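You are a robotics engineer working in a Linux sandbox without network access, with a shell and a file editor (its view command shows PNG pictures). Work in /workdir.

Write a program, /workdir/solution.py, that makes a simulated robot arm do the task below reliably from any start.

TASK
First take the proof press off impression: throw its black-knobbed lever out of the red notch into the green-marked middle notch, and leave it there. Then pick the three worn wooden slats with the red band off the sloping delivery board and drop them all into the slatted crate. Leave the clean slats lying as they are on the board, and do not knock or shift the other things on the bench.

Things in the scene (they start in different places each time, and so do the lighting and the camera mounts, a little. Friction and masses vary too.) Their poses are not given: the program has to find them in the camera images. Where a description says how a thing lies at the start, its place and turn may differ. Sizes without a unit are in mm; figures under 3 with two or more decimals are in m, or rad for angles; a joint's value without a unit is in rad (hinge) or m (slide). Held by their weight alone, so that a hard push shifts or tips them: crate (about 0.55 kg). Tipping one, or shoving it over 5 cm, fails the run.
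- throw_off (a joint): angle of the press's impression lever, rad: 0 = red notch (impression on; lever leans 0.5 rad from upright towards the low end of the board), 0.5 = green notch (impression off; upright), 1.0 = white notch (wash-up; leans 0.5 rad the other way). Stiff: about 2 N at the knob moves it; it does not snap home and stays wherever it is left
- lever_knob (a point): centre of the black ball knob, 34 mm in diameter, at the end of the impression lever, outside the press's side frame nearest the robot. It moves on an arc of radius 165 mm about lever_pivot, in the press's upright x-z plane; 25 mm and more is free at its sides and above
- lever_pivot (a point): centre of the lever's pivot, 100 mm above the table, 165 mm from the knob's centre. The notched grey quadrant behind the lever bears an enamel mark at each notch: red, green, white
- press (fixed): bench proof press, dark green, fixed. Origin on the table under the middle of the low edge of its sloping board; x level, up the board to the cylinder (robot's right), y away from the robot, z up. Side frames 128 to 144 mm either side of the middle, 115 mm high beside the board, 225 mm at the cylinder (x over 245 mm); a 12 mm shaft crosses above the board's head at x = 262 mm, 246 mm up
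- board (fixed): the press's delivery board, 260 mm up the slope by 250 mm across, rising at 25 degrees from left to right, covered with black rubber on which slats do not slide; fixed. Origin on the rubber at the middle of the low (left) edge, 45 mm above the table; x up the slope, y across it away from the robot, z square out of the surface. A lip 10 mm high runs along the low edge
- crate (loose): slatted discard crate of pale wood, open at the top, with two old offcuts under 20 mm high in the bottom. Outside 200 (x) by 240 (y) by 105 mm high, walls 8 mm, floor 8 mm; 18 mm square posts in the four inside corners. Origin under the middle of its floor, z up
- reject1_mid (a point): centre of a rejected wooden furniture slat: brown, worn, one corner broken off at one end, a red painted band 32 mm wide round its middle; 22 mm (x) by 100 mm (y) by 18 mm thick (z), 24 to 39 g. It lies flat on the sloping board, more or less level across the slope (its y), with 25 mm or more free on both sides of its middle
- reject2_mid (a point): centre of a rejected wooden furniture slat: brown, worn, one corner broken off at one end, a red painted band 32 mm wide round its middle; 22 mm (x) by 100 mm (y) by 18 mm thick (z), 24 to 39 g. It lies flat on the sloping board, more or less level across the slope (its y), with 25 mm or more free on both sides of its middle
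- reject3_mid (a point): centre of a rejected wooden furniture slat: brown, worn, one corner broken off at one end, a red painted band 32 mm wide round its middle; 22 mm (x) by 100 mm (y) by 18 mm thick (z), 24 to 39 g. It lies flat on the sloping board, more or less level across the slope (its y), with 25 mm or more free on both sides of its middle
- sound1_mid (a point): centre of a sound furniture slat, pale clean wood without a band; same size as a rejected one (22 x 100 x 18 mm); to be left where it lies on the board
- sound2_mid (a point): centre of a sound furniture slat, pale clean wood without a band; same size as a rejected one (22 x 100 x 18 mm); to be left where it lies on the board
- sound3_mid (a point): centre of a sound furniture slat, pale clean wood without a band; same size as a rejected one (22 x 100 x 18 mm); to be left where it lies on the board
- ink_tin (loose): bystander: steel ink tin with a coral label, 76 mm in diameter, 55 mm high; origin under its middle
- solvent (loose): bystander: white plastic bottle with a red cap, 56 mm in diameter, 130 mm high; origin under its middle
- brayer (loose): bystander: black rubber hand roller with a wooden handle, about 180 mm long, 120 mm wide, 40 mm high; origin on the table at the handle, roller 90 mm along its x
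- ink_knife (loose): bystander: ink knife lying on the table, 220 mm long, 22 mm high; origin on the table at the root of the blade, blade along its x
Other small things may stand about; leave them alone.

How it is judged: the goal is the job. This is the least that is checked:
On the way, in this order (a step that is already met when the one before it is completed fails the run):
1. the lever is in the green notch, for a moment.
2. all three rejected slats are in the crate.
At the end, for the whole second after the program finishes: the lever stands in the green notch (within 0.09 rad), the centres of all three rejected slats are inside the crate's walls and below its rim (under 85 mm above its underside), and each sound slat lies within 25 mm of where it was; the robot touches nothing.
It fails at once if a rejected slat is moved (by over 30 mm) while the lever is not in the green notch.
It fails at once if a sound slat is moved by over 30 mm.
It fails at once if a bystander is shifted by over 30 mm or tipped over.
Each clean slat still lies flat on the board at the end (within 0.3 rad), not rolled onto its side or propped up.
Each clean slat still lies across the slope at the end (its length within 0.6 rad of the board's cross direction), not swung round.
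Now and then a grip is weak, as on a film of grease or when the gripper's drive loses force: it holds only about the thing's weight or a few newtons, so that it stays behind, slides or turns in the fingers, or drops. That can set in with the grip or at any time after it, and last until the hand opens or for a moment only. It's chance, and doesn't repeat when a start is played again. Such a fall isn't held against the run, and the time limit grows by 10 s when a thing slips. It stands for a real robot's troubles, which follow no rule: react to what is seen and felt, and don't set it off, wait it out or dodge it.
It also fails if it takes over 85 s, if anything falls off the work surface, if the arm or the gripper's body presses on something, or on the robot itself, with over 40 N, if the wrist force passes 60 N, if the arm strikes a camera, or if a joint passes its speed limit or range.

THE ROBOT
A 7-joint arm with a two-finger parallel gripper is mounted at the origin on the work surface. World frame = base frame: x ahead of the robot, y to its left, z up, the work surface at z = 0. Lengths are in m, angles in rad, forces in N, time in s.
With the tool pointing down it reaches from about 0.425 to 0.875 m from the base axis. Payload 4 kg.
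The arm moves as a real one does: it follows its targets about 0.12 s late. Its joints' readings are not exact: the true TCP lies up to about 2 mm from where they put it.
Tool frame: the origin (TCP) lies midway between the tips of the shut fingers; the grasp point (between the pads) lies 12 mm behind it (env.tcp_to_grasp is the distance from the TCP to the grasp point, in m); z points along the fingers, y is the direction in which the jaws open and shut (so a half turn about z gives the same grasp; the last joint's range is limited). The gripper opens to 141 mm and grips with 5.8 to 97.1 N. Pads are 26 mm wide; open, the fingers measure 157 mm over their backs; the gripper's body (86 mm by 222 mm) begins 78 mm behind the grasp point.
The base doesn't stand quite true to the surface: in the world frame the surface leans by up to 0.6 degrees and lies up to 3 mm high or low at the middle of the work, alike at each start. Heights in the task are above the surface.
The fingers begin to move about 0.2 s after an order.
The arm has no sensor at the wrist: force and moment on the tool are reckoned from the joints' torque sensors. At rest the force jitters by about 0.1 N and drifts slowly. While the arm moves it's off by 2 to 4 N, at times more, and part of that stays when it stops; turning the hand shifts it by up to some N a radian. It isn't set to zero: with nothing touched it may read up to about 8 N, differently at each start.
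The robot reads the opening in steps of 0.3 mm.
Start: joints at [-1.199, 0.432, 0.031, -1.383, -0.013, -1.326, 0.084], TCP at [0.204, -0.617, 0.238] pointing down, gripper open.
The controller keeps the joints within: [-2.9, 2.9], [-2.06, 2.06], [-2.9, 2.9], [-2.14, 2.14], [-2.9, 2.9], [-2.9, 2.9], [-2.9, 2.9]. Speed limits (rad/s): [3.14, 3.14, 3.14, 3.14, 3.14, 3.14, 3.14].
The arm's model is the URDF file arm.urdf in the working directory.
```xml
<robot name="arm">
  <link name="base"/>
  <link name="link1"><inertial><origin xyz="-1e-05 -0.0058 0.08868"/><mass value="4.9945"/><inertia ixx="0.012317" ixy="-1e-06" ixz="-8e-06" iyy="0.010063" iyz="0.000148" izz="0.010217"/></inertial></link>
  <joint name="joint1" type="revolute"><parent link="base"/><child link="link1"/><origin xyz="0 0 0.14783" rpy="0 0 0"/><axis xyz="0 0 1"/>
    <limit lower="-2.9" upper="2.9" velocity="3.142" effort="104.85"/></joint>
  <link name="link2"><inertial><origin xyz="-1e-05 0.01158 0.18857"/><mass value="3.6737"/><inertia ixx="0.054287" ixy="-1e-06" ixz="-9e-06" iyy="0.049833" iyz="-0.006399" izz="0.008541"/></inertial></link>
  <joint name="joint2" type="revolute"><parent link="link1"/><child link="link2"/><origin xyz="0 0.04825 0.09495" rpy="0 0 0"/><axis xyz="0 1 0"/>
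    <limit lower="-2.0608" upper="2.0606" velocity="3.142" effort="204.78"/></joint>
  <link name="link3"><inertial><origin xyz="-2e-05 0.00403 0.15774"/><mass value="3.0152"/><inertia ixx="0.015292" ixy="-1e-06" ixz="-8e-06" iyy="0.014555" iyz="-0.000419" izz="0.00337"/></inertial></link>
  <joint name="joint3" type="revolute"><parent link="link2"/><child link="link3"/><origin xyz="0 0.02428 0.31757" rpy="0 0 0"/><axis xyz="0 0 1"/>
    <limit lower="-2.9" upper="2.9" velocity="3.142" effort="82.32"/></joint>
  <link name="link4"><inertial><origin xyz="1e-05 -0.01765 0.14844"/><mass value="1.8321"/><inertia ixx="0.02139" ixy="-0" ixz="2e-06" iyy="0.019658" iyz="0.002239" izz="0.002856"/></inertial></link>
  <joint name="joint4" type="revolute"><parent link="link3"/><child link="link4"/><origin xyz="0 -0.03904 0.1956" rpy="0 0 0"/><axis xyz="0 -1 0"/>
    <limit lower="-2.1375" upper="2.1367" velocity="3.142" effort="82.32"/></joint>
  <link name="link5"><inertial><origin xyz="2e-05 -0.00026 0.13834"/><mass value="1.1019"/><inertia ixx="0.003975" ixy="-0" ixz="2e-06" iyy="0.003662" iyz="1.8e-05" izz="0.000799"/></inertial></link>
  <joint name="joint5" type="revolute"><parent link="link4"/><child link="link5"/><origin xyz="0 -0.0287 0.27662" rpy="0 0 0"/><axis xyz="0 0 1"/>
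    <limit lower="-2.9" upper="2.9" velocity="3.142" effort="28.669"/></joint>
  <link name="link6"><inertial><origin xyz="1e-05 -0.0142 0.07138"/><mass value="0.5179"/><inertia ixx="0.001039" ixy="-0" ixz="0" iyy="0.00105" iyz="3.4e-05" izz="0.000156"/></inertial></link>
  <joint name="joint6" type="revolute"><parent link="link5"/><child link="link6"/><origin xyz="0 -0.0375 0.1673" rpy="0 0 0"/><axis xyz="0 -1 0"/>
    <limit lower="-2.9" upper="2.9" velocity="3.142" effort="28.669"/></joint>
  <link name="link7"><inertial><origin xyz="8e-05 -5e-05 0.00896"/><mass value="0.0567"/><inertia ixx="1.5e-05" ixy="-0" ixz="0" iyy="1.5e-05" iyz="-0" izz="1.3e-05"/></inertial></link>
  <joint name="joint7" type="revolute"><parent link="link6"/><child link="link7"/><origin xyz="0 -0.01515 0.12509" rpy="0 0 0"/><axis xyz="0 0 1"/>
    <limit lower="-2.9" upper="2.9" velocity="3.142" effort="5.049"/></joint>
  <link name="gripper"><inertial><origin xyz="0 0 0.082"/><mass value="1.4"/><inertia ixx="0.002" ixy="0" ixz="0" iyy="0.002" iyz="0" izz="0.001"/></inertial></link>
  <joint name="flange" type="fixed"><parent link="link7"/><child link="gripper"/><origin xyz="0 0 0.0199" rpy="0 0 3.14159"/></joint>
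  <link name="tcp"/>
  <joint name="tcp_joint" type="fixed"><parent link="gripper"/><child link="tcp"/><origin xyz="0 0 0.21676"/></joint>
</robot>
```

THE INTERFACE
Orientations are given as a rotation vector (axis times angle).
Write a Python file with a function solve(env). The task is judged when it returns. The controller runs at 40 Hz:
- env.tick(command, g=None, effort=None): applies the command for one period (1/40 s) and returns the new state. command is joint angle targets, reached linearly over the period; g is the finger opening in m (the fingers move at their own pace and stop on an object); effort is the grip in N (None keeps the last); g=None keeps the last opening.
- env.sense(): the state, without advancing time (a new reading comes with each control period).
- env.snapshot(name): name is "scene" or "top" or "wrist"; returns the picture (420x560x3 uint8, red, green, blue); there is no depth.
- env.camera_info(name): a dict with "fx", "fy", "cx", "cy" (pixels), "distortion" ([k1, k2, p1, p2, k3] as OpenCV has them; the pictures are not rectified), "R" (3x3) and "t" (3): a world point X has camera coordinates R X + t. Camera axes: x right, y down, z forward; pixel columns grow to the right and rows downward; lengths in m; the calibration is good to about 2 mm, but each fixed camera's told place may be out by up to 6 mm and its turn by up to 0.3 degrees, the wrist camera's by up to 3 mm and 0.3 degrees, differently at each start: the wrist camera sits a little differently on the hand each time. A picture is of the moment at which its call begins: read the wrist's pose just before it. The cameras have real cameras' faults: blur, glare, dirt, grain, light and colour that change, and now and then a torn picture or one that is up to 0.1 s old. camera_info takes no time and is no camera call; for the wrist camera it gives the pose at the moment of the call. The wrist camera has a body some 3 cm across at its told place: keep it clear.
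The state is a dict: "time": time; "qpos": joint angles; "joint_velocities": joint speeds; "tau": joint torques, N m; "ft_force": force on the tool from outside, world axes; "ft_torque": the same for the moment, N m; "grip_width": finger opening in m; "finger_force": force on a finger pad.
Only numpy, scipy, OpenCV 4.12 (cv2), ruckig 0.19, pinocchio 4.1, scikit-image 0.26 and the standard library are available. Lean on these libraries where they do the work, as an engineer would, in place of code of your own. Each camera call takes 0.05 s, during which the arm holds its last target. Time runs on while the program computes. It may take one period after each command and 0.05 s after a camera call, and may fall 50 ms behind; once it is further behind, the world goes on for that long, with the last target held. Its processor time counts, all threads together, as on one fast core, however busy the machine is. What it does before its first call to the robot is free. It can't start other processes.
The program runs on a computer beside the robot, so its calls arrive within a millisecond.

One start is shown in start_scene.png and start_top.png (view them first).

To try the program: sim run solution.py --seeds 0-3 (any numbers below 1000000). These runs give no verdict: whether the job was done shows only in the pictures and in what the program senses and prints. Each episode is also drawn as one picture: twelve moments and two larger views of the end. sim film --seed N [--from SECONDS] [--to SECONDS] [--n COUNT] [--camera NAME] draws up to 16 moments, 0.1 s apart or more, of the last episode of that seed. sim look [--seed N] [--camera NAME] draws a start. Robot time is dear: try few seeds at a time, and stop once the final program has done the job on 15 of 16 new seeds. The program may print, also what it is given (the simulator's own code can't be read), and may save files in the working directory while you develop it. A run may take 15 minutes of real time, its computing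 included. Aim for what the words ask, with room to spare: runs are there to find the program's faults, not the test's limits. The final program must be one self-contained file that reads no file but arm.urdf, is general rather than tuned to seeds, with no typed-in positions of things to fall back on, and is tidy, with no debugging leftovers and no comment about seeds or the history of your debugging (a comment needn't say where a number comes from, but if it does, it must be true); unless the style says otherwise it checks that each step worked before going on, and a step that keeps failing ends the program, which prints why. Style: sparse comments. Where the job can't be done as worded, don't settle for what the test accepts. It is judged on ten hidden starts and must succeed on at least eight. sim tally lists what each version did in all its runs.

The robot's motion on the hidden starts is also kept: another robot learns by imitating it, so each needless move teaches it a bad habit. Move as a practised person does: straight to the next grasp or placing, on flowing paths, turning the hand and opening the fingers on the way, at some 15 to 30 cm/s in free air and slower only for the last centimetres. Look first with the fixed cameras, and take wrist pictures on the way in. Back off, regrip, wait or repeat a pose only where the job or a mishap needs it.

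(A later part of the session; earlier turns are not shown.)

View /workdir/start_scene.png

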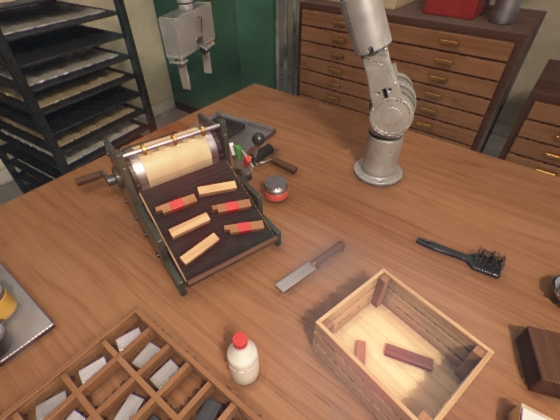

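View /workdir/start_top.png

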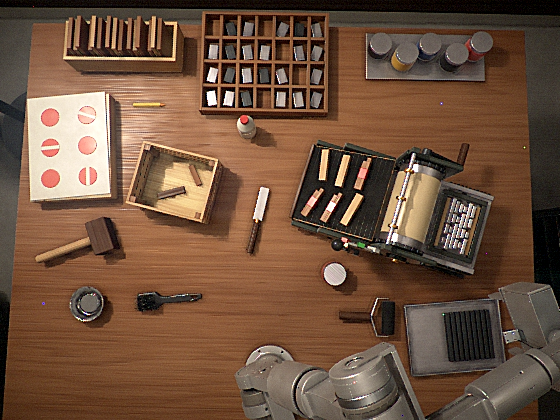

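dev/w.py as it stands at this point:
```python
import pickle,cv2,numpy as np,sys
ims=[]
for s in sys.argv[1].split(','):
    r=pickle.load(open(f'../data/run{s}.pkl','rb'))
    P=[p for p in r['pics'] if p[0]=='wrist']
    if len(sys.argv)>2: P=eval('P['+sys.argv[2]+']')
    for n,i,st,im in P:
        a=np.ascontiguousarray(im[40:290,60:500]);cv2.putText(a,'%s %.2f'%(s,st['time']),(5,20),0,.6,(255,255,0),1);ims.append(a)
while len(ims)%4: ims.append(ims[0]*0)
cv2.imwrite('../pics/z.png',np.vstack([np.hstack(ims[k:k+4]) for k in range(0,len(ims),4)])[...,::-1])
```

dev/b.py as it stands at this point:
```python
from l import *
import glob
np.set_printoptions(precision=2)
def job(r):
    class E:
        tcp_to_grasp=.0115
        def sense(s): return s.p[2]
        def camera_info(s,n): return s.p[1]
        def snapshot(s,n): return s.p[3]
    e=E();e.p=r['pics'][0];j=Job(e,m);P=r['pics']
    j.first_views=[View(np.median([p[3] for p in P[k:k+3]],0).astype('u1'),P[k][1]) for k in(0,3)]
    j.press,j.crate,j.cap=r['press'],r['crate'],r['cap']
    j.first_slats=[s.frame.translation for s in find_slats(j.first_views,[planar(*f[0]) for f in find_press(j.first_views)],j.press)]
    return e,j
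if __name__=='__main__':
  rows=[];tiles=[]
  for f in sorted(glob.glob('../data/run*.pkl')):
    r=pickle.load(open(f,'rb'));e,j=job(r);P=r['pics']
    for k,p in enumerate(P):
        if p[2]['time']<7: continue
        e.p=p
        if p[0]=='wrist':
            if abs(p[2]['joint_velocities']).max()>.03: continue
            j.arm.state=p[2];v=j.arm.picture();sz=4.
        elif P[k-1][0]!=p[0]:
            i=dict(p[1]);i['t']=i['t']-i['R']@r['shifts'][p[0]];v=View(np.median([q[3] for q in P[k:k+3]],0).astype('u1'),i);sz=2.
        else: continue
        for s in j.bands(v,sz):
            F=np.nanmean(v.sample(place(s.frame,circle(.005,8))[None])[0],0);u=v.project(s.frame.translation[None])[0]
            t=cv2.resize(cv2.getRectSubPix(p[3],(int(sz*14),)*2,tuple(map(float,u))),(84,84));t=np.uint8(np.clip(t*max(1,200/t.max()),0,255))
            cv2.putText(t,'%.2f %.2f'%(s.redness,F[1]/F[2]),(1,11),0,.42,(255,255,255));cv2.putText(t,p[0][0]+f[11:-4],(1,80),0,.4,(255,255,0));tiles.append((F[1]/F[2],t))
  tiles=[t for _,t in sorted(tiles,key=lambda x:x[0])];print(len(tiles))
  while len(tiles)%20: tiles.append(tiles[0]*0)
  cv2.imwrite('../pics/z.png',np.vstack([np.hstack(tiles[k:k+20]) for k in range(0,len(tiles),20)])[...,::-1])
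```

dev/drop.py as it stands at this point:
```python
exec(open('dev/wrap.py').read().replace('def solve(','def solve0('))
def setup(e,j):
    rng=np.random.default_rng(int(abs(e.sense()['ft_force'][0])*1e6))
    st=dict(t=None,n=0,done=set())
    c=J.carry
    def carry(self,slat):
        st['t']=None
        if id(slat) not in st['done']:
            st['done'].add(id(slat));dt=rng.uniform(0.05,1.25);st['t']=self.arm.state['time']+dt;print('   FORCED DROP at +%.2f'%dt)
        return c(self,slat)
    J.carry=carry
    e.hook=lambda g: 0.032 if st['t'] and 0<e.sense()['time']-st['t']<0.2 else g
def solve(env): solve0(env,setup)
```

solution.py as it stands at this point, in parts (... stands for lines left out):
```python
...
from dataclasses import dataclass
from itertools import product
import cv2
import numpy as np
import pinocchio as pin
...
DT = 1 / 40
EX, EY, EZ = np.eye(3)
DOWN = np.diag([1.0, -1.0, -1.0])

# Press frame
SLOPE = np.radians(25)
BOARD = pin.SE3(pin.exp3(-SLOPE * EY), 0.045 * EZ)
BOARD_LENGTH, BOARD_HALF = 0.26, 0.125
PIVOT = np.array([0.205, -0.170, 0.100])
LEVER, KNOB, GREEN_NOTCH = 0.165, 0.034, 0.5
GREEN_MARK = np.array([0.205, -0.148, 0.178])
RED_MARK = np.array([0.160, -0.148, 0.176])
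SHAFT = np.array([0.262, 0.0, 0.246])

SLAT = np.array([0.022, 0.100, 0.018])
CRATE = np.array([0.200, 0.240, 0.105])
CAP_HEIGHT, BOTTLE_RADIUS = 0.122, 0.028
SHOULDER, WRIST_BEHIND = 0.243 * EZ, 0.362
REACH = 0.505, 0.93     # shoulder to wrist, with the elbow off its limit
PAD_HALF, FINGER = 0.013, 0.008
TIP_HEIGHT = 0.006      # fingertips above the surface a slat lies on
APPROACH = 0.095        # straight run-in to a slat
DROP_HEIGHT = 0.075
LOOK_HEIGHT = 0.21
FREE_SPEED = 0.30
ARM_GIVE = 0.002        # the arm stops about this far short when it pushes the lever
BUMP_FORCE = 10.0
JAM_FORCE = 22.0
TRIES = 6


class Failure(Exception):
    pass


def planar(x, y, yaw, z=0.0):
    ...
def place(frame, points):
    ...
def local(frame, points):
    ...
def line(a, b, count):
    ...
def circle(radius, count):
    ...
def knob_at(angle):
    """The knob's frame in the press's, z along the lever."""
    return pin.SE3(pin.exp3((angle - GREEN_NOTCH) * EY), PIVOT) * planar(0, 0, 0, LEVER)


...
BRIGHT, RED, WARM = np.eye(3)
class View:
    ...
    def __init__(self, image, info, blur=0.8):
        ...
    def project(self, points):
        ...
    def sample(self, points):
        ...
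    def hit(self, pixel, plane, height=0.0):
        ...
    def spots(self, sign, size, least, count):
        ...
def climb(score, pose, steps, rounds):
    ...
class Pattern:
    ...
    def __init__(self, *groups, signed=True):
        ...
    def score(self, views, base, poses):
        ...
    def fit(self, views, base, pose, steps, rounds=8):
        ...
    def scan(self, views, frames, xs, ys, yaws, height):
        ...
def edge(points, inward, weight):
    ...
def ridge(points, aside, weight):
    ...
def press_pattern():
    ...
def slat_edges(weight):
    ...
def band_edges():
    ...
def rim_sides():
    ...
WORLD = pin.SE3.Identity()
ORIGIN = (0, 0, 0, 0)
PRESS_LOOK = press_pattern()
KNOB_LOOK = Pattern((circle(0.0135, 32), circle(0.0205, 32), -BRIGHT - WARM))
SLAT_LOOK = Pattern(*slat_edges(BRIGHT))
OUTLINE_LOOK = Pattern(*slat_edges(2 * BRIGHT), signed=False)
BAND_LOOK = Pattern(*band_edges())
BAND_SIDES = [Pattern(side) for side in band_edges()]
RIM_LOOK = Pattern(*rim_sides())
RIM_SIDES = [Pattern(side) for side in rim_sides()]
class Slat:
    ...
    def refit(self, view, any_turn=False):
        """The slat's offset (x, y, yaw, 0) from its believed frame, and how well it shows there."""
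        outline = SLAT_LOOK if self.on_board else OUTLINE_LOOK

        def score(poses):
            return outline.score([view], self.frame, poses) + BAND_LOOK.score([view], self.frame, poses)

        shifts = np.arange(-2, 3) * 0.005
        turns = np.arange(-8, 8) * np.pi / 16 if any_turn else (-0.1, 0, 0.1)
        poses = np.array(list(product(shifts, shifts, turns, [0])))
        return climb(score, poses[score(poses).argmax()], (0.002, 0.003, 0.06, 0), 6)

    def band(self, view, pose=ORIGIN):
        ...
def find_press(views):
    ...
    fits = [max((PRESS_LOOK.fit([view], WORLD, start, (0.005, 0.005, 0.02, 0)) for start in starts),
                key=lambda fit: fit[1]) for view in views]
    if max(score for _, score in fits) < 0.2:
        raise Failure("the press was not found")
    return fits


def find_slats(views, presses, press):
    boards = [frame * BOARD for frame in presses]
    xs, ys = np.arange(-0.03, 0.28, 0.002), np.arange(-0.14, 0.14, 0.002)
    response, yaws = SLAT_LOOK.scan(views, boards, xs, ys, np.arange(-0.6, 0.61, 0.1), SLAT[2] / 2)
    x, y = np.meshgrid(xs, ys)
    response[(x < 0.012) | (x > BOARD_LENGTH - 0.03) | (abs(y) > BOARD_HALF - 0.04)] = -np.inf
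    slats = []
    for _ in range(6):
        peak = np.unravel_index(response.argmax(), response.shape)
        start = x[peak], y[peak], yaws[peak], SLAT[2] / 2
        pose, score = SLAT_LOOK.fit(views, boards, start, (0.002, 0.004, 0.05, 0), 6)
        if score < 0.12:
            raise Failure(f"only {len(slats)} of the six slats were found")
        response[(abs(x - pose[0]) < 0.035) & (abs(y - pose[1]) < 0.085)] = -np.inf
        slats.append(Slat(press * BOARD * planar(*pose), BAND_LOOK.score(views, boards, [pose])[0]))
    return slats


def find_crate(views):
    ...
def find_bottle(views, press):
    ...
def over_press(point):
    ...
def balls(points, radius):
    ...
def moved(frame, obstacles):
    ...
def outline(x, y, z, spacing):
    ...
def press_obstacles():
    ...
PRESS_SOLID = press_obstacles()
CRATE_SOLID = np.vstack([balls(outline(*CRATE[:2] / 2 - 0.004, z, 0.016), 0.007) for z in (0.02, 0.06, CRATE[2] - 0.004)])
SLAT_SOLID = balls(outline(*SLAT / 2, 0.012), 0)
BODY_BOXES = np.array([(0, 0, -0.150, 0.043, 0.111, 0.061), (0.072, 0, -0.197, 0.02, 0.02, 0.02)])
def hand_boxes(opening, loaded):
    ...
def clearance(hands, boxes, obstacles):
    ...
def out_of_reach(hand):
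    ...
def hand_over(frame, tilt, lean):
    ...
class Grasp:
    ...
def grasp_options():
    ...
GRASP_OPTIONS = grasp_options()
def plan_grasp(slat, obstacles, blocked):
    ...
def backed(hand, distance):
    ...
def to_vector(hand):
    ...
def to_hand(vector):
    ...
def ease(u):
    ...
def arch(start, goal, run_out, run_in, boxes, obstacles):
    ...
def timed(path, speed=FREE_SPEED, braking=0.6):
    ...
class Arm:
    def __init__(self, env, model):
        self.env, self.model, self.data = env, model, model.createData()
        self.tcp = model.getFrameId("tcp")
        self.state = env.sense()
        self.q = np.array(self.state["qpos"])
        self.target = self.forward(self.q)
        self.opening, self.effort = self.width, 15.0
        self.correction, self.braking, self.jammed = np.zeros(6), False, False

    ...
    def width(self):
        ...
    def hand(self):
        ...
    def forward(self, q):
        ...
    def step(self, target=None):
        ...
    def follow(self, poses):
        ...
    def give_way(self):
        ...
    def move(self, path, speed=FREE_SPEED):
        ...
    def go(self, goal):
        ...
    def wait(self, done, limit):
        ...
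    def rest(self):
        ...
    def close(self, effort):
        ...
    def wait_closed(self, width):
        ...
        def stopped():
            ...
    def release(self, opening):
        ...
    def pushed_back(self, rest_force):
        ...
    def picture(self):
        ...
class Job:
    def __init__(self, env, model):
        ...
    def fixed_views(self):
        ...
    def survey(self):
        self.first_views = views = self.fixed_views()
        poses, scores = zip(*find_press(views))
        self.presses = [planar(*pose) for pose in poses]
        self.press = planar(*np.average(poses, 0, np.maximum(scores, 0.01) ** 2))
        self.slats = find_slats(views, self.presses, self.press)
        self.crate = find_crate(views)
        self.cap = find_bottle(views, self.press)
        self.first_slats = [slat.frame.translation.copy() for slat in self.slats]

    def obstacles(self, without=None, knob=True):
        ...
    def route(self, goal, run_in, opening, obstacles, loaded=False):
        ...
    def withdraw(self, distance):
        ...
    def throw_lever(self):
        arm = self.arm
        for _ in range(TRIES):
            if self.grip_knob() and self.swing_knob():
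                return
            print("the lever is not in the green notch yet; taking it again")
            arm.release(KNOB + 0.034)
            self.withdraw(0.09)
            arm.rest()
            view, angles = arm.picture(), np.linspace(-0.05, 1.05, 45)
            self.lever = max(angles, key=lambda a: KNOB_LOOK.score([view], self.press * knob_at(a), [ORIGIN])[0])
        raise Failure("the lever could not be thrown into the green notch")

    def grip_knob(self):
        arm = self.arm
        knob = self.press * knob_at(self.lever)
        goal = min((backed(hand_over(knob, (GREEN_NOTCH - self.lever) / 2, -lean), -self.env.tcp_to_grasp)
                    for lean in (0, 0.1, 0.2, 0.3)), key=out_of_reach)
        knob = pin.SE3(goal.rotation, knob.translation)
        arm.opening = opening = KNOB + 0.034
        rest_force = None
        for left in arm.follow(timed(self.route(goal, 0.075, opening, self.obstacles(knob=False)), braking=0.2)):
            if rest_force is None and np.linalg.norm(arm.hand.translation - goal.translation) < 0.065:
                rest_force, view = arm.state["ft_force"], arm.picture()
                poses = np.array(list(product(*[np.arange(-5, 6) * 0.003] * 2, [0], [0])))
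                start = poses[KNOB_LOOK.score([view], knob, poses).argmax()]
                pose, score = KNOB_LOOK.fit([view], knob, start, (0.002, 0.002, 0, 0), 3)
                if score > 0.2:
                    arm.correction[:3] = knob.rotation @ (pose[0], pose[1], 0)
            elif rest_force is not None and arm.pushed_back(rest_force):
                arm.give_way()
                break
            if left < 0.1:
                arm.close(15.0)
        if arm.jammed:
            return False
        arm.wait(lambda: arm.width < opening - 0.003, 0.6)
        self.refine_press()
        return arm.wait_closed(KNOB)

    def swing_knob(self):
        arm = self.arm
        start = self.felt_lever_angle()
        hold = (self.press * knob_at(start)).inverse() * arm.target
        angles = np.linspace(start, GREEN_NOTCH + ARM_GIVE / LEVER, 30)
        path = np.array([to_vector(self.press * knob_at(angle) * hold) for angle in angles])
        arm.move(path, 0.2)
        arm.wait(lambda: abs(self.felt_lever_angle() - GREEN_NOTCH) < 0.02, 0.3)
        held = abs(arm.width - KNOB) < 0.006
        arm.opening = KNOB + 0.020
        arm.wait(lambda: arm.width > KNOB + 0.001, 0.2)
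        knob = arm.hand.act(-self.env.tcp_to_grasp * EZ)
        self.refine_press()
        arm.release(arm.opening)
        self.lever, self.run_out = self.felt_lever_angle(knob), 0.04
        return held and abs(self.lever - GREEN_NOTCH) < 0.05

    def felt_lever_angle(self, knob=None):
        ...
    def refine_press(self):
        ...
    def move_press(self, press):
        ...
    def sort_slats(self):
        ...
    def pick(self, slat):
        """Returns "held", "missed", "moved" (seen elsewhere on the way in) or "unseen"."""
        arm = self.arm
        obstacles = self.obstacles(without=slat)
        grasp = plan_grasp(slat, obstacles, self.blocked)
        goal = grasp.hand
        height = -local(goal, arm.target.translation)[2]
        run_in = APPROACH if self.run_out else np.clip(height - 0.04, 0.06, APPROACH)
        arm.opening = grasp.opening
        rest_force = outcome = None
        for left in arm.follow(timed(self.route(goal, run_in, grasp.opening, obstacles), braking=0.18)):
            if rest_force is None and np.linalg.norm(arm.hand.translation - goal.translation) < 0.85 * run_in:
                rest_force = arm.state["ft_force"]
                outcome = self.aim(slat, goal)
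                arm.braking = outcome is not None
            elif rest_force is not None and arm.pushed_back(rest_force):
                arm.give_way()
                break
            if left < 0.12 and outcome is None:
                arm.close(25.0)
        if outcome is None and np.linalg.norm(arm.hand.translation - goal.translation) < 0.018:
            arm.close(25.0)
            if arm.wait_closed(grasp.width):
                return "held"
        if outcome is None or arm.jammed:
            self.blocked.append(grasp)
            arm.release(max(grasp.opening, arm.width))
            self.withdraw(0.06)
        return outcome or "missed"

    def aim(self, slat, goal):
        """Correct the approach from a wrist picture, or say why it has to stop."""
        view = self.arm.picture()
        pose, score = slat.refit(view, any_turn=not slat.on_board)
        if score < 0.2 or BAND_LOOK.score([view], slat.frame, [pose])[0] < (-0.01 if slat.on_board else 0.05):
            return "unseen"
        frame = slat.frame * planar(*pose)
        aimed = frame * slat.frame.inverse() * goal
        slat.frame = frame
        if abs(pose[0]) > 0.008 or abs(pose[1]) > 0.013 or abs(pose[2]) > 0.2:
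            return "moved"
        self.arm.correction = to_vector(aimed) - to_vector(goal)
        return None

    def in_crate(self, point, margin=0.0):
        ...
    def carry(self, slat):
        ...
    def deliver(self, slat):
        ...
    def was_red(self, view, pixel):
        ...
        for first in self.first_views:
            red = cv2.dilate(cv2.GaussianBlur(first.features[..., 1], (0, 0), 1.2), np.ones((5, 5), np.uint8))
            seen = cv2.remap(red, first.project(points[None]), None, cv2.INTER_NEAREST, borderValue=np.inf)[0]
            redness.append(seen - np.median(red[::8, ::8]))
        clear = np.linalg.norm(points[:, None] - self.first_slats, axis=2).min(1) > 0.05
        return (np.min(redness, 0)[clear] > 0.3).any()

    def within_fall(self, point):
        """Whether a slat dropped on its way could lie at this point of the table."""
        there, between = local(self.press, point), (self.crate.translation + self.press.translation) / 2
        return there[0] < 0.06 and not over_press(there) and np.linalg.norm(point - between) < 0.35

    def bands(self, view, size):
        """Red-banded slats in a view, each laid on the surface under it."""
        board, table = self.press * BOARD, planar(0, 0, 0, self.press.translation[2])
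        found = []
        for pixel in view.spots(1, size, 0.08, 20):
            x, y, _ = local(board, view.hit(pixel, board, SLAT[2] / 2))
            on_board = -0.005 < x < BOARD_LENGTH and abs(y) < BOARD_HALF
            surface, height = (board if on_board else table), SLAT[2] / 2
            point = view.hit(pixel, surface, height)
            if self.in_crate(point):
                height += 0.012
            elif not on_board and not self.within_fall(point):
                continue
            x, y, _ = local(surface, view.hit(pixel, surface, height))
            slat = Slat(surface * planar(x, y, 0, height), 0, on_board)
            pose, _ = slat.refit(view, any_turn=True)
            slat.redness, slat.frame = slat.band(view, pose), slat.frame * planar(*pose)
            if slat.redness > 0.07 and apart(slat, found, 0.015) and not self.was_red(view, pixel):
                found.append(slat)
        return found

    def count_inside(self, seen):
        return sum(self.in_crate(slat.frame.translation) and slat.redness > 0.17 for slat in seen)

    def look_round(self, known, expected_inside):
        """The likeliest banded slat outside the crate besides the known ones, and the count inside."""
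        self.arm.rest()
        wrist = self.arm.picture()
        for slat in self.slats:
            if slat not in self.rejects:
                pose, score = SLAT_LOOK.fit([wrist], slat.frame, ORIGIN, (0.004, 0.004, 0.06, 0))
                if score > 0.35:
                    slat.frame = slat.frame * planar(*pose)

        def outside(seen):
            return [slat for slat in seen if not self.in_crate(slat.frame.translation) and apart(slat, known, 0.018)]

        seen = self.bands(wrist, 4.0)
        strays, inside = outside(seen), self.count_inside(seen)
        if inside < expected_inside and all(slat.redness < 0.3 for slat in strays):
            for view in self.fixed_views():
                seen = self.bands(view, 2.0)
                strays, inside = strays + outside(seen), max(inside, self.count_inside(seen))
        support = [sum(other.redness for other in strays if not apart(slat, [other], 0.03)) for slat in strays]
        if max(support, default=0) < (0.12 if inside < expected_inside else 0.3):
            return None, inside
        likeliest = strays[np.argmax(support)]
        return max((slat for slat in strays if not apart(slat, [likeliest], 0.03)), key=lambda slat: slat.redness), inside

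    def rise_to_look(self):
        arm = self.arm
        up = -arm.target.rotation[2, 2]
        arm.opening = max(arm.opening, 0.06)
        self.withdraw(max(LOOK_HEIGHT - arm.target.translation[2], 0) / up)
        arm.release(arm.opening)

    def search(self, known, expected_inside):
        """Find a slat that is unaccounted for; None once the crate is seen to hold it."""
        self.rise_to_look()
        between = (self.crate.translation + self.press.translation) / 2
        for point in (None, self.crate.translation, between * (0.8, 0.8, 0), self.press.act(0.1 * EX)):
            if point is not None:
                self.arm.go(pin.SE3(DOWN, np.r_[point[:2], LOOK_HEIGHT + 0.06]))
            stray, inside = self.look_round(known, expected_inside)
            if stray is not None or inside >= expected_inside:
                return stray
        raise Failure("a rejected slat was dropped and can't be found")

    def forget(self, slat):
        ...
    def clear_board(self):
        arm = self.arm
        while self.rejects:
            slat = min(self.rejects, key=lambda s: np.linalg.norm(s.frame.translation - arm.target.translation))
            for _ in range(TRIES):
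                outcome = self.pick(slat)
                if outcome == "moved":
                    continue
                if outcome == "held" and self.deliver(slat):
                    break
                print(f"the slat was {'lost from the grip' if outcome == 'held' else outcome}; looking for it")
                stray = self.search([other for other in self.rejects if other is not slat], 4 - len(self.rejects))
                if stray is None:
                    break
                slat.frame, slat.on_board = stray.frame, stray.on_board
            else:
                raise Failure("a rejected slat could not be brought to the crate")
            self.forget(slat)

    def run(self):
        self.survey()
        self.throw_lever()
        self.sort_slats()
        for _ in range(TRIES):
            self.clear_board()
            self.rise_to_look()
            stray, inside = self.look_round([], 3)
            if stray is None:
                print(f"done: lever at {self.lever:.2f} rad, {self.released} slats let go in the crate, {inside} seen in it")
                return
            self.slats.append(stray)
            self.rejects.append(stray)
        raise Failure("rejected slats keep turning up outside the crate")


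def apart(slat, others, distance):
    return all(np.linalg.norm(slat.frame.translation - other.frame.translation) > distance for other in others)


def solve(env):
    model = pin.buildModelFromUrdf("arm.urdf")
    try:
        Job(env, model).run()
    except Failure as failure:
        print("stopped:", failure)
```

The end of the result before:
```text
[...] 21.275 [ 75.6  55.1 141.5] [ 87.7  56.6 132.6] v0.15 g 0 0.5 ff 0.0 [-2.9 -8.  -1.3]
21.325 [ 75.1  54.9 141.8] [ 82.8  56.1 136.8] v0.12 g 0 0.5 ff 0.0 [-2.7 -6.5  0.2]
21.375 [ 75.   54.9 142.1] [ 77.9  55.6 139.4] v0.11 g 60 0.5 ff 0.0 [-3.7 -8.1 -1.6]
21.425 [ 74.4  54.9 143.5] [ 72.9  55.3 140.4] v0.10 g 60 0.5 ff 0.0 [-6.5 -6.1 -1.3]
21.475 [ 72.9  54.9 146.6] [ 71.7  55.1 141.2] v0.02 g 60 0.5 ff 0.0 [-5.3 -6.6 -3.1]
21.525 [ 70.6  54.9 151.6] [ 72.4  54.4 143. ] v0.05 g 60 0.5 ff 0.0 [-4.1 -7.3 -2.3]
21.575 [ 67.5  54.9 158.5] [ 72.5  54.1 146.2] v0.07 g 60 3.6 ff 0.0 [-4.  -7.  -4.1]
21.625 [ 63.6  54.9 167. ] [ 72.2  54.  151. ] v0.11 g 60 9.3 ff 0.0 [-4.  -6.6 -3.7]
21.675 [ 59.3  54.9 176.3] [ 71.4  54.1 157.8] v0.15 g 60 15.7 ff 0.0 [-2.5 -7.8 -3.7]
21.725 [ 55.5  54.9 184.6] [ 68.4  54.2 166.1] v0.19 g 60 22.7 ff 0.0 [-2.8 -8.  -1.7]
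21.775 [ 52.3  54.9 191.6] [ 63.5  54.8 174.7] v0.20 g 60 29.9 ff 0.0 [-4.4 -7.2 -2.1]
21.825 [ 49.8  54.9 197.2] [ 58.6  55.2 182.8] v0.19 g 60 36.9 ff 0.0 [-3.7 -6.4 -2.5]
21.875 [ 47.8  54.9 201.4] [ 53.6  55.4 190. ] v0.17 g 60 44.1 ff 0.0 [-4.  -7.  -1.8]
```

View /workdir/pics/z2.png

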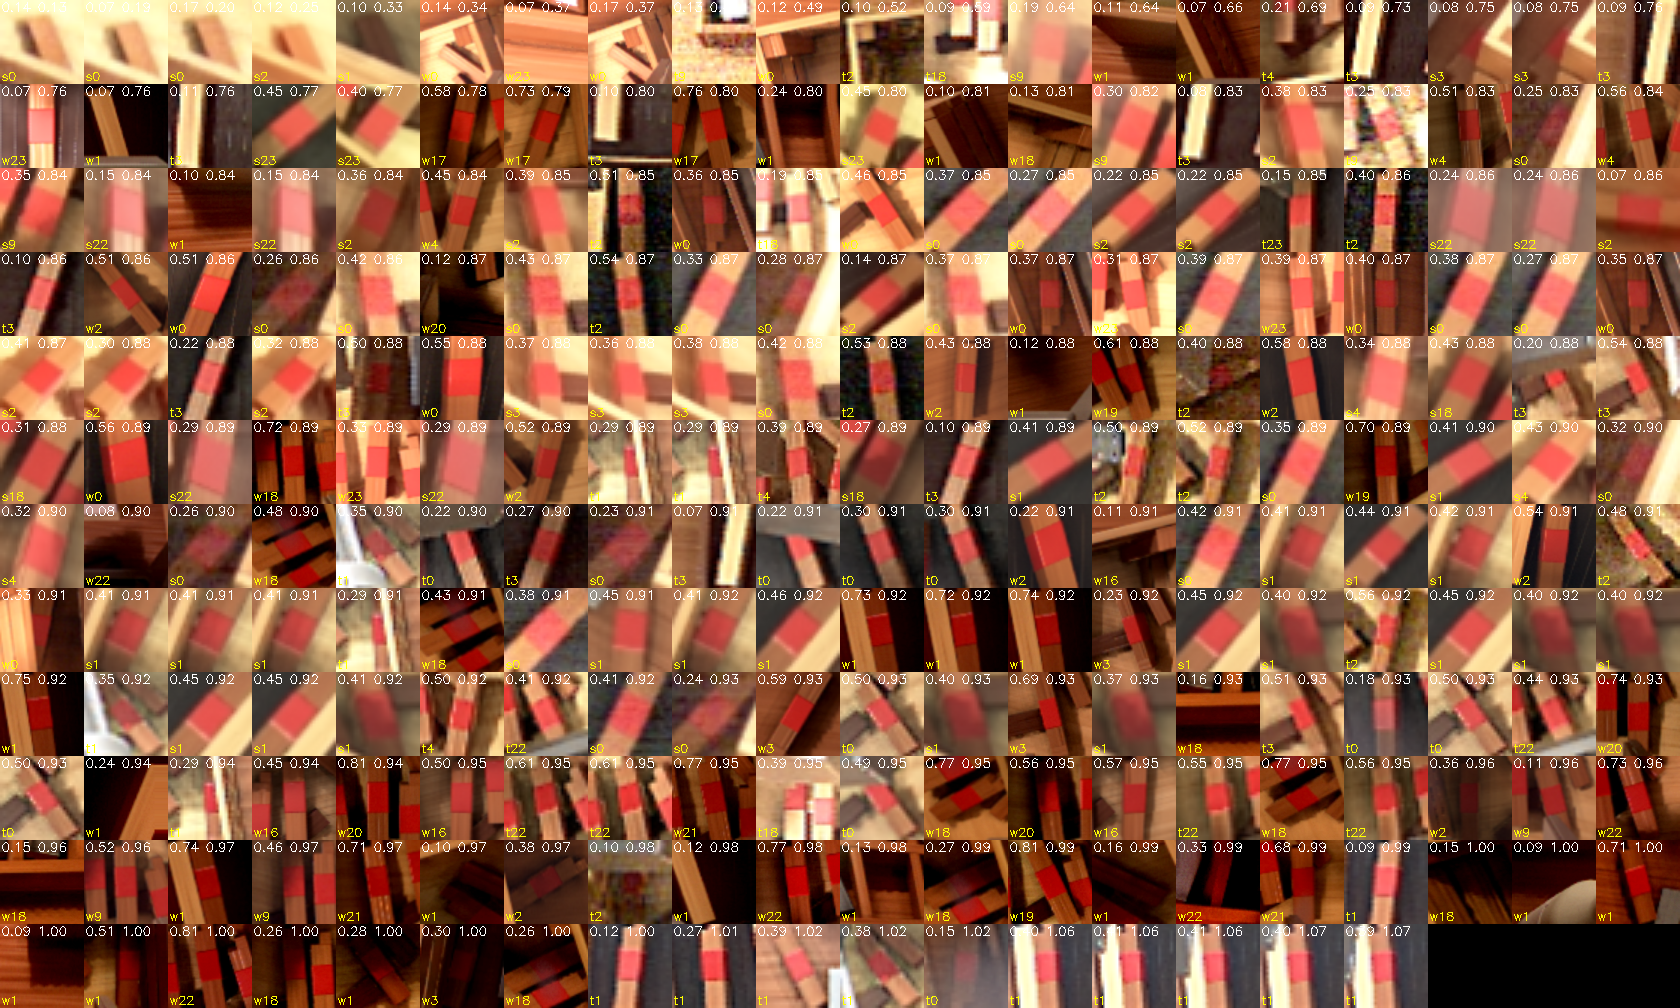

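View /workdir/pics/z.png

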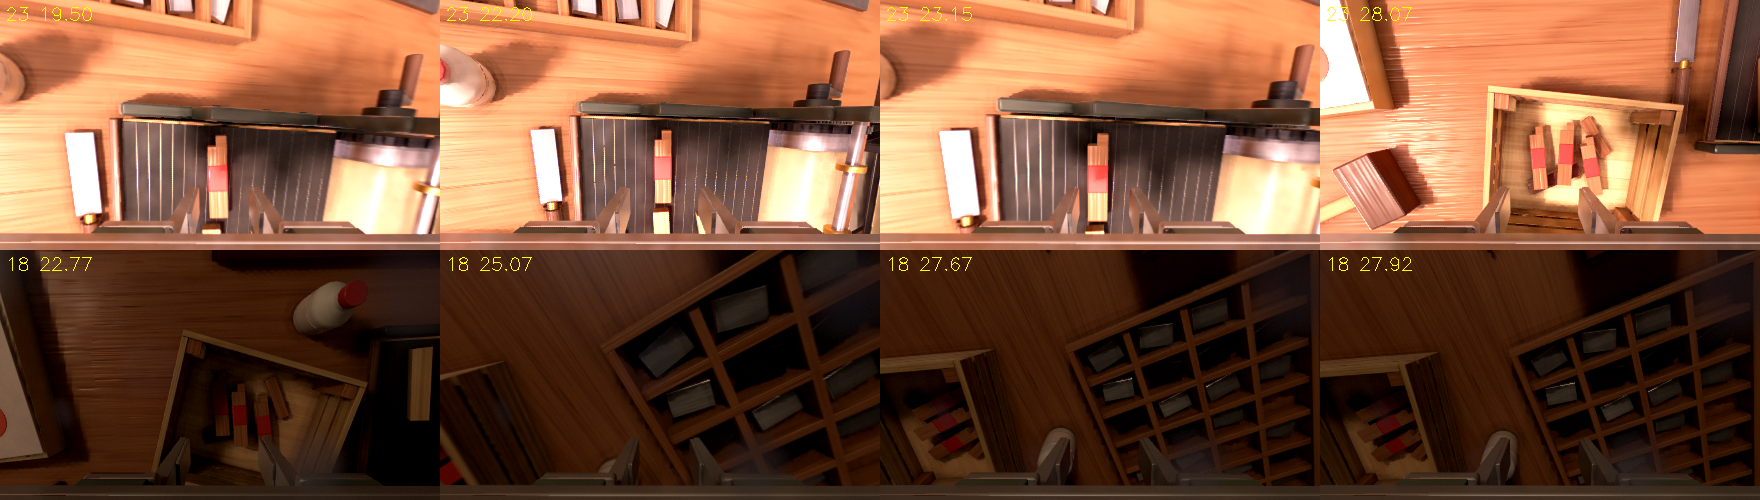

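```bash
cd /workdir/dev; cat > k.py <<'E'
from b import *
np.set_printoptions(precision=1)
for s in range(16,24):
    r=pickle.load(open(f'../data/run{s}.pkl','rb'));e,j=job(r);W=[p for p in r['pics'] if p[0]=='wrist'];P=r['press']
    out=[]
    for p in (W[2],W[3]):
        e.p=p;j.arm.state=p[2];v=j.arm.picture()
        g=Pattern((GREEN_MARK + circle(0.003, 16), GREEN_MARK + circle(0.016, 16), -RED)).fit([v],P,ORIGIN,(.002,.002,0,0))[0]
        a=np.linspace(-.2,.7,181);sc=[KNOB_LOOK.score([v],P*knob_at(x),[ORIGIN])[0] for x in a]
        out+=[g[:2]*1e3,round(a[np.argmax(sc)],3),round(max(sc),2),round(j.felt_lever_angle(),3)]
    t=W[3][2]['time'];f=lambda t:min(r['log'],key=lambda x:abs(x[2]['time']-t))[2]['ft_force']
    print(s,*out,P.rotation.T@(f(t-.2)-f(t+.25)))
E
python3 k.py
python3 - <<'E'
s=open('b.py').read()
s=s.replace("e,j=job(r);P=r['pics']\n    for","e,j=job(r);P=r['pics'];j.was_red=lambda *a:False\n    for")
s=s.replace("u=v.project(","A=np.array([np.nanmean(v.sample(place(s.frame,line((0,k*.022,0),(0,k*.036,0),6))[None])[0],0) for k in(-1,1)]);G=lambda f:(np.exp(f[...,0])*(1-f[...,1]/3)-1)*200/3;sc=np.nanmin(np.log((G(A)+10)/(G(F)+10)));u=v.project(")
s=s.replace("(s.redness,F[1]/F[2])","(s.redness,sc)").replace("tiles.append((F[1]/F[2],t))","tiles.append((sc,t)) if F[1]/F[2]>.6 else 0")
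s=s.replace("key=lambda x:x[0])];","key=lambda x:x[0])][:160];")
open('b.py','w').write(s)
E
python3 b.py 2>/dev/null
```

View /workdir/pics/z.png

```text
16 [ 1.5 -4.4] 0.09 0.36 0.065 [-0.1 -2.6] 0.515 0.16 0.523 [-3.7  4.4 16.2]
17 [ 5.5 -5.5] -0.04 0.57 -0.041 [-2.4 -2.5] 0.54 0.23 0.539 [-1.8  5.7 15. ]
18 [-1.6 -3. ] -0.02 0.6 -0.024 [-1.2 -3.2] 0.515 0.22 0.507 [-2.1  3.3 11.9]
19 [-2.1 -2. ] 0.025 0.39 0.002 [ 0.  -1.7] 0.5 0.22 0.513 [-4.1  4.9 17.1]
20 [-5.5 -0.9] 0.05 0.56 0.044 [-1.4 -2.1] 0.53 0.17 0.514 [-1.9  3.8 13.6]
21 [-2.3 -2.5] 0.065 0.63 0.065 [-1.4 -2.9] 0.505 0.22 0.515 [-2.9  6.7 13.4]
22 [ 3.5 -4.9] 0.03 0.53 0.023 [-1.6 -1.1] 0.555 0.22 0.528 [-3.7  3.8 15.8]
23 [ 3.5 -4.5] 0.055 0.42 0.05 [ 0.2 -1.4] 0.525 0.14 0.524 [-3.5  4.7 12.5]
160
```

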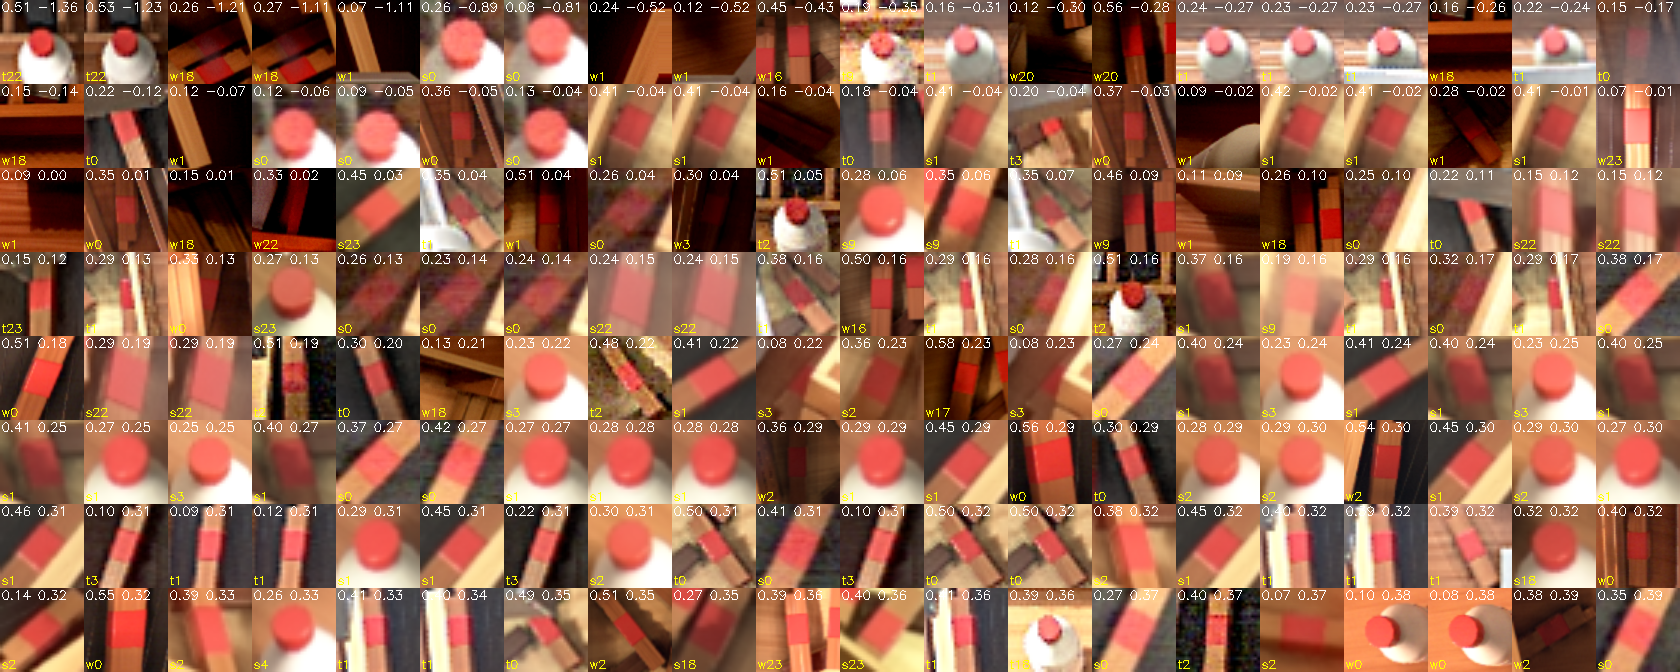

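```bash
cd /workdir; python3 - <<'E'
s=open('solution.py').read()
def rep(a,b):
    global s
    assert s.count(a)==1,(a,s.count(a))
    s=s.replace(a,b)
def cut(a,b,new):
    global s
    i=s.index(a);j=s.index(b,i);s=s[:i]+new+s[j:]
rep("ARM_GIVE = 0.002        # the arm stops about this far short when it pushes the lever\n","")
rep("GREEN_NOTCH + ARM_GIVE / LEVER","GREEN_NOTCH")
rep("arm.close(15.0)","arm.close(KNOB_GRIP)")
s=s.replace("arm.close(25.0)","arm.close(SLAT_GRIP)")
rep("self.width, 15.0","self.width, SLAT_GRIP")
rep("BUMP_FORCE = 10.0\nJAM_FORCE = 22.0\n","KNOB_GRIP, SLAT_GRIP = 8.0, 25.0\nBUMP_FORCE, JAM_FORCE = 10.0, 24.0\n")
rep('''        self.cap = find_bottle(views, self.press)
''','''        self.cap = find_bottle(views, self.press)
        self.lever = find_lever(views, self.presses, np.linspace(-0.08, 0.12, 11))
''')
rep('''def find_slats(''','''def find_lever(views, presses, angles):
    return max(angles, key=lambda a: KNOB_LOOK.score(views, [press * knob_at(a) for press in presses], [ORIGIN])[0])


def find_slats(''')
cut("            view, angles = arm.picture()","        raise Failure(\"the lever could","            self.lever = find_lever([arm.picture()], [self.press], np.linspace(-0.08, 1.05, 45))\n")
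rep("product(*[np.arange(-5, 6) * 0.003] * 2, [0], [0])","product(np.arange(-5, 6) * 0.003, np.arange(-7, 8) * 0.003, [0], [0])")
rep("if any_turn else (-0.1, 0, 0.1)","if any_turn else np.arange(-2, 3) * 0.1")
rep("slat.refit(view, any_turn=not slat.on_board)\n        if score < 0.2 or BAND_LOOK.score([view], slat.frame, [pose])[0] < (-0.01 if slat.on_board else 0.05):",
"slat.refit(view)\n        banded = BAND_LOOK.score([view], slat.frame, [pose])[0] > -0.01 if slat.on_board else slat.band(view, pose) > 0.07\n        if score < 0.2 or not banded:")
cut("    def within_fall","    def bands(",'''    def within_fall(self, point):
        """Whether a slat dropped on its way could lie at this point of the table."""
        start = self.press.translation
        way = self.crate.translation - start
        nearest = start + way * np.clip((point - start) @ way / (way @ way), 0, 1)
        there = local(self.press, point)
        return there[0] < 0.06 and not over_press(there) and np.linalg.norm(point - nearest) < 0.2

''')
rep('''            if slat.redness > 0.07 and apart(slat, found, 0.015) and not self.was_red(view, pixel):
                found.append(slat)''','''            _, red, warm = view.sample(slat.frame.translation[None, None])[0, 0]
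            if slat.redness > 0.07 and red > 0.6 * warm and apart(slat, found, 0.015):
                if on_board or not self.was_red(view, pixel):
                    found.append(slat)''')
cut("    def look_round","    def rise_to_look",'''    def look_round(self, lost, expected_inside):
        """Where a slat that should be in the crate lies outside it, if one does, and the count inside."""
        self.arm.rest()
        wrist = self.arm.picture()
        for slat in self.slats:
            pose, score = SLAT_LOOK.fit([wrist], slat.frame, ORIGIN, (0.004, 0.004, 0.06, 0), 6)
            if slat.on_board and score > 0.35:
                slat.frame = slat.frame * planar(*pose)
                if slat is lost and BAND_LOOK.score([wrist], slat.frame, [ORIGIN])[0] > 0.05:
                    return slat, 0
        known = [slat for slat in self.slats if slat is not lost]

        def outside(seen):
            return [slat for slat in seen if not self.in_crate(slat.frame.translation) and apart(slat, known, 0.012)]

        seen = self.bands(wrist, 4.0)
        strays, inside = outside(seen), self.count_inside(seen)
        if lost is None and inside >= expected_inside:
            return None, inside
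        if all(slat.redness < 0.4 for slat in strays):
            for view in self.fixed_views():
                seen = self.bands(view, 2.0)
                strays, inside = strays + outside(seen), max(inside, self.count_inside(seen))
        support = [sum(other.redness for other in strays if not apart(slat, [other], 0.03)) for slat in strays]
        if max(support, default=0) < (0.18 if lost and inside < expected_inside else 0.4):
            return None, inside
        likeliest = strays[np.argmax(support)]
        return max((slat for slat in strays if not apart(slat, [likeliest], 0.03)), key=lambda slat: slat.redness), inside

''')
rep("def search(self, known, expected_inside):","def search(self, lost):")
rep("        self.rise_to_look()\n        between","        expected_inside = 4 - len(self.rejects)\n        self.rise_to_look()\n        between")
rep("self.look_round(known, expected_inside)","self.look_round(lost, expected_inside)")
rep("self.search([other for other in self.rejects if other is not slat], 4 - len(self.rejects))","self.search(slat)")
rep("self.look_round([], 3)","self.look_round(None, 3)")
rep("for point in (None, self.crate.translation, between * (0.8, 0.8, 0), self.press.act(0.1 * EX)):","for point in (None, between, self.crate.translation, self.press.act(0.1 * EX - 0.05 * EY)):")
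open('solution.py','w').write(s)
E
cd dev; cat > k2.py <<'E'
from b import *
for s in range(16,24):
    r=pickle.load(open(f'../data/run{s}.pkl','rb'));e,j=job(r);V=j.first_views;P=[planar(*f[0]) for f in find_press(V)];a=np.linspace(-.08,.12,11)
    print(s,find_lever(V,P,a).round(2),find_lever(V[:1],P,a).round(2),find_lever(V[1:],P[1:],a).round(2))
E
python3 k2.py; cd ..
cat > dev/probe.py <<'E'
exec(open('dev/wrap.py').read().replace('def solve(','def solve0('))
def setup(e,j):
    def clear(self):
        a=self.arm
        for slat in self.rejects[:2]:
            a.close=lambda f:None;a.wait_closed=lambda w:True
            self.pick(slat);a.rest();h=a.target.copy();f0=a.state['ft_force'];L=[]
            for k in range(1,60):
                a.step(S.backed(h,-k*.00025));L.append((round(float(S.local(h,a.hand.translation)[2]*1e3),1),round(float((f0-a.state['ft_force'])@h.rotation[:,2]),1)))
                if L[-1][1]>8:break
            print(S.local(self.press,h.translation)*1e3,L[-12::2]);self.run_out=.04
        raise S.Failure('probe')
    J.clear_board=clear
def solve(env): solve0(env,setup)
E
sim run dev/probe.py --seeds 24-26 | grep -v 'data/\|drawn' | sed 's/array//g'; rm data/run_*
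```

```text
16 0.08 0.08 -0.08
17 -0.04 -0.04 -0.02
18 -0.02 -0.04 0.0
19 0.02 0.02 0.04
20 0.04 0.04 0.06
21 0.08 0.06 0.1
22 0.04 0.04 0.06
23 0.06 0.06 0.08
seed 24: ran (14.28 s, 0.18 s of it while the program computed)
  peaks (forces smoothed over 0.04 s; joint_speed as a share of its limit): {'wrist_N': 17.97, 'joint_speed': 0.52}
  printed:
     0.00 survey None [592.  -21.6   0. ]
     4.31 refine_press None (([600. , -27.3,   0. ]), [([ 8.3, -6.5, -0. ]), ([ 1.6, -3.3, -0. ])], [-0.22, -0.15, -0.1, 0.26, 0.35, 0.37])
     4.43 grip_knob True (([ 7.6, -5.1,  1. ]), 0.0335, ([ 140. , -167.3,  240.4]))
     5.78 refine_press None (([601.1, -26.4,   0.7]), [([ 9.8, -5.6,  0.7]), ([ 3. , -2.4,  0.7])], [-0.27, -0.17, -0.11, 0.25, 0.41, 0.41])
     5.78 swing_knob True (np.float64(0.511), 0.0521)
     7.51 aim None (([-0.8,  1.6, -0. ]), ([ 0. , -0.1, -0.3]))
     8.41 pick held (0.0441, 0.0)
    [167.1 -64.2 129.5] [(7.2, 0.2), (7.7, 0.6), (8.2, 0.5), (8.7, 0.1), (8.9, 3.8), (9.0, 7.8)]
     9.66 aim None (([1.7, 3.3, 0. ]), ([0. , 0.9, 4.2]))
    11.81 pick held (0.0441, 0.0)
    [104.5 -53.  100.3] [(6.9, -0.5), (7.4, -1.3), (7.9, -0.8), (8.4, -1.2), (8.6, 3.4), (8.6, 7.1)]
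    stopped probe
seed 25: ran (15.59 s, 0.19 s of it while the program computed)
  peaks (forces smoothed over 0.04 s; joint_speed as a share of its limit): {'wrist_N': 18.42, 'joint_speed': 0.38}
  printed:
     0.00 survey None [589.4  45.1   0. ]
     4.54 refine_press None (([594.1,  47.5,   0. ]), [([4.3, 2.4, 0. ]), ([-0.3,  1.8,  0. ])], [-0.13, -0.12, -0.09, 0.32, 0.35, 0.49])
     4.67 grip_knob True (([ 1.6,  4.6, -1.1]), 0.0335, ([ 128.1, -170. ,  232.5]))
     6.14 refine_press None (([595.3,  47.7,   2.5]), [([5.6, 2.5, 2.5]), ([1. , 1.9, 2.5])], [-0.14, -0.13, -0.11, 0.34, 0.36, 0.58])
     6.14 swing_knob True (np.float64(0.494), 0.0529)
     8.27 aim None (([-5.8,  0.6,  0. ]), ([ 0. , -0.3, -1.2]))
     9.17 pick held (0.0441, 0.0)
    [ 36.8 -60.7  68.8] [(7.2, 0.2), (7.7, 0.4), (8.2, 0.1), (8.7, 0.2), (9.1, 3.7), (9.1, 5.8)]
    12.02 aim None (([-2. , -2.4,  0. ]), ([ 0. , -0. , -0.2]))
    12.94 pick held (0.0441, 0.0)
    [161.   58.9 126.7] [(8.9, 1.8), (9.4, 2.0), (9.9, 1.8), (10.4, 1.3), (10.5, 4.0), (10.6, 6.9)]
    stopped probe
seed 26: ran (14.42 s, 0.19 s of it while the program computed)
  peaks (forces smoothed over 0.04 s; joint_speed as a share of its limit): {'wrist_N': 15.25, 'joint_speed': 0.47}
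  printed:
     0.00 survey None [ 622.2 -112.7    0. ]
     4.14 refine_press None (([ 627. , -115.8,    0. ]), [([ 6.4, -0. ,  0. ]), ([ -7.2, -10.1,   0. ])], [-0.08, -0.06, -0.04, 0.33, 0.43, 0.57])
     4.27 grip_knob True (([ 2.3, -4.1,  0.8]), 0.0335, ([ 138.7, -168.6,  237.6]))
     5.64 refine_press None (([ 628.6, -116.2,    3.3]), [([ 8.1, -0.5,  3.3]), ([ -5.5, -10.6,   3.3])], [-0.09, -0.07, -0.03, 0.37, 0.5, 0.66])
     5.64 swing_knob True (np.float64(0.497), 0.0529)
     7.39 aim None (([-5. , -1.7,  0. ]), ([0. , 0.2, 0.8]))
     8.27 pick held (0.0441, 0.0)
    [160.1 -61.2 126.3] [(9.2, 0.5), (9.7, 1.4), (10.2, 0.7), (10.7, 0.4), (10.9, 4.3), (11.0, 7.7)]
     9.67 aim None (([-0.2, -1.3,  0. ]), ([0.1, 0.8, 3.6]))
    11.79 pick held (0.0441, 0.0)
    [104.9 -57.9 100.5] [(8.7, 1.8), (9.1, 0.7), (9.6, 0.8), (10.1, 0.9), (10.6, 3.0), (10.6, 6.9)]
    stopped probe
3 run
```

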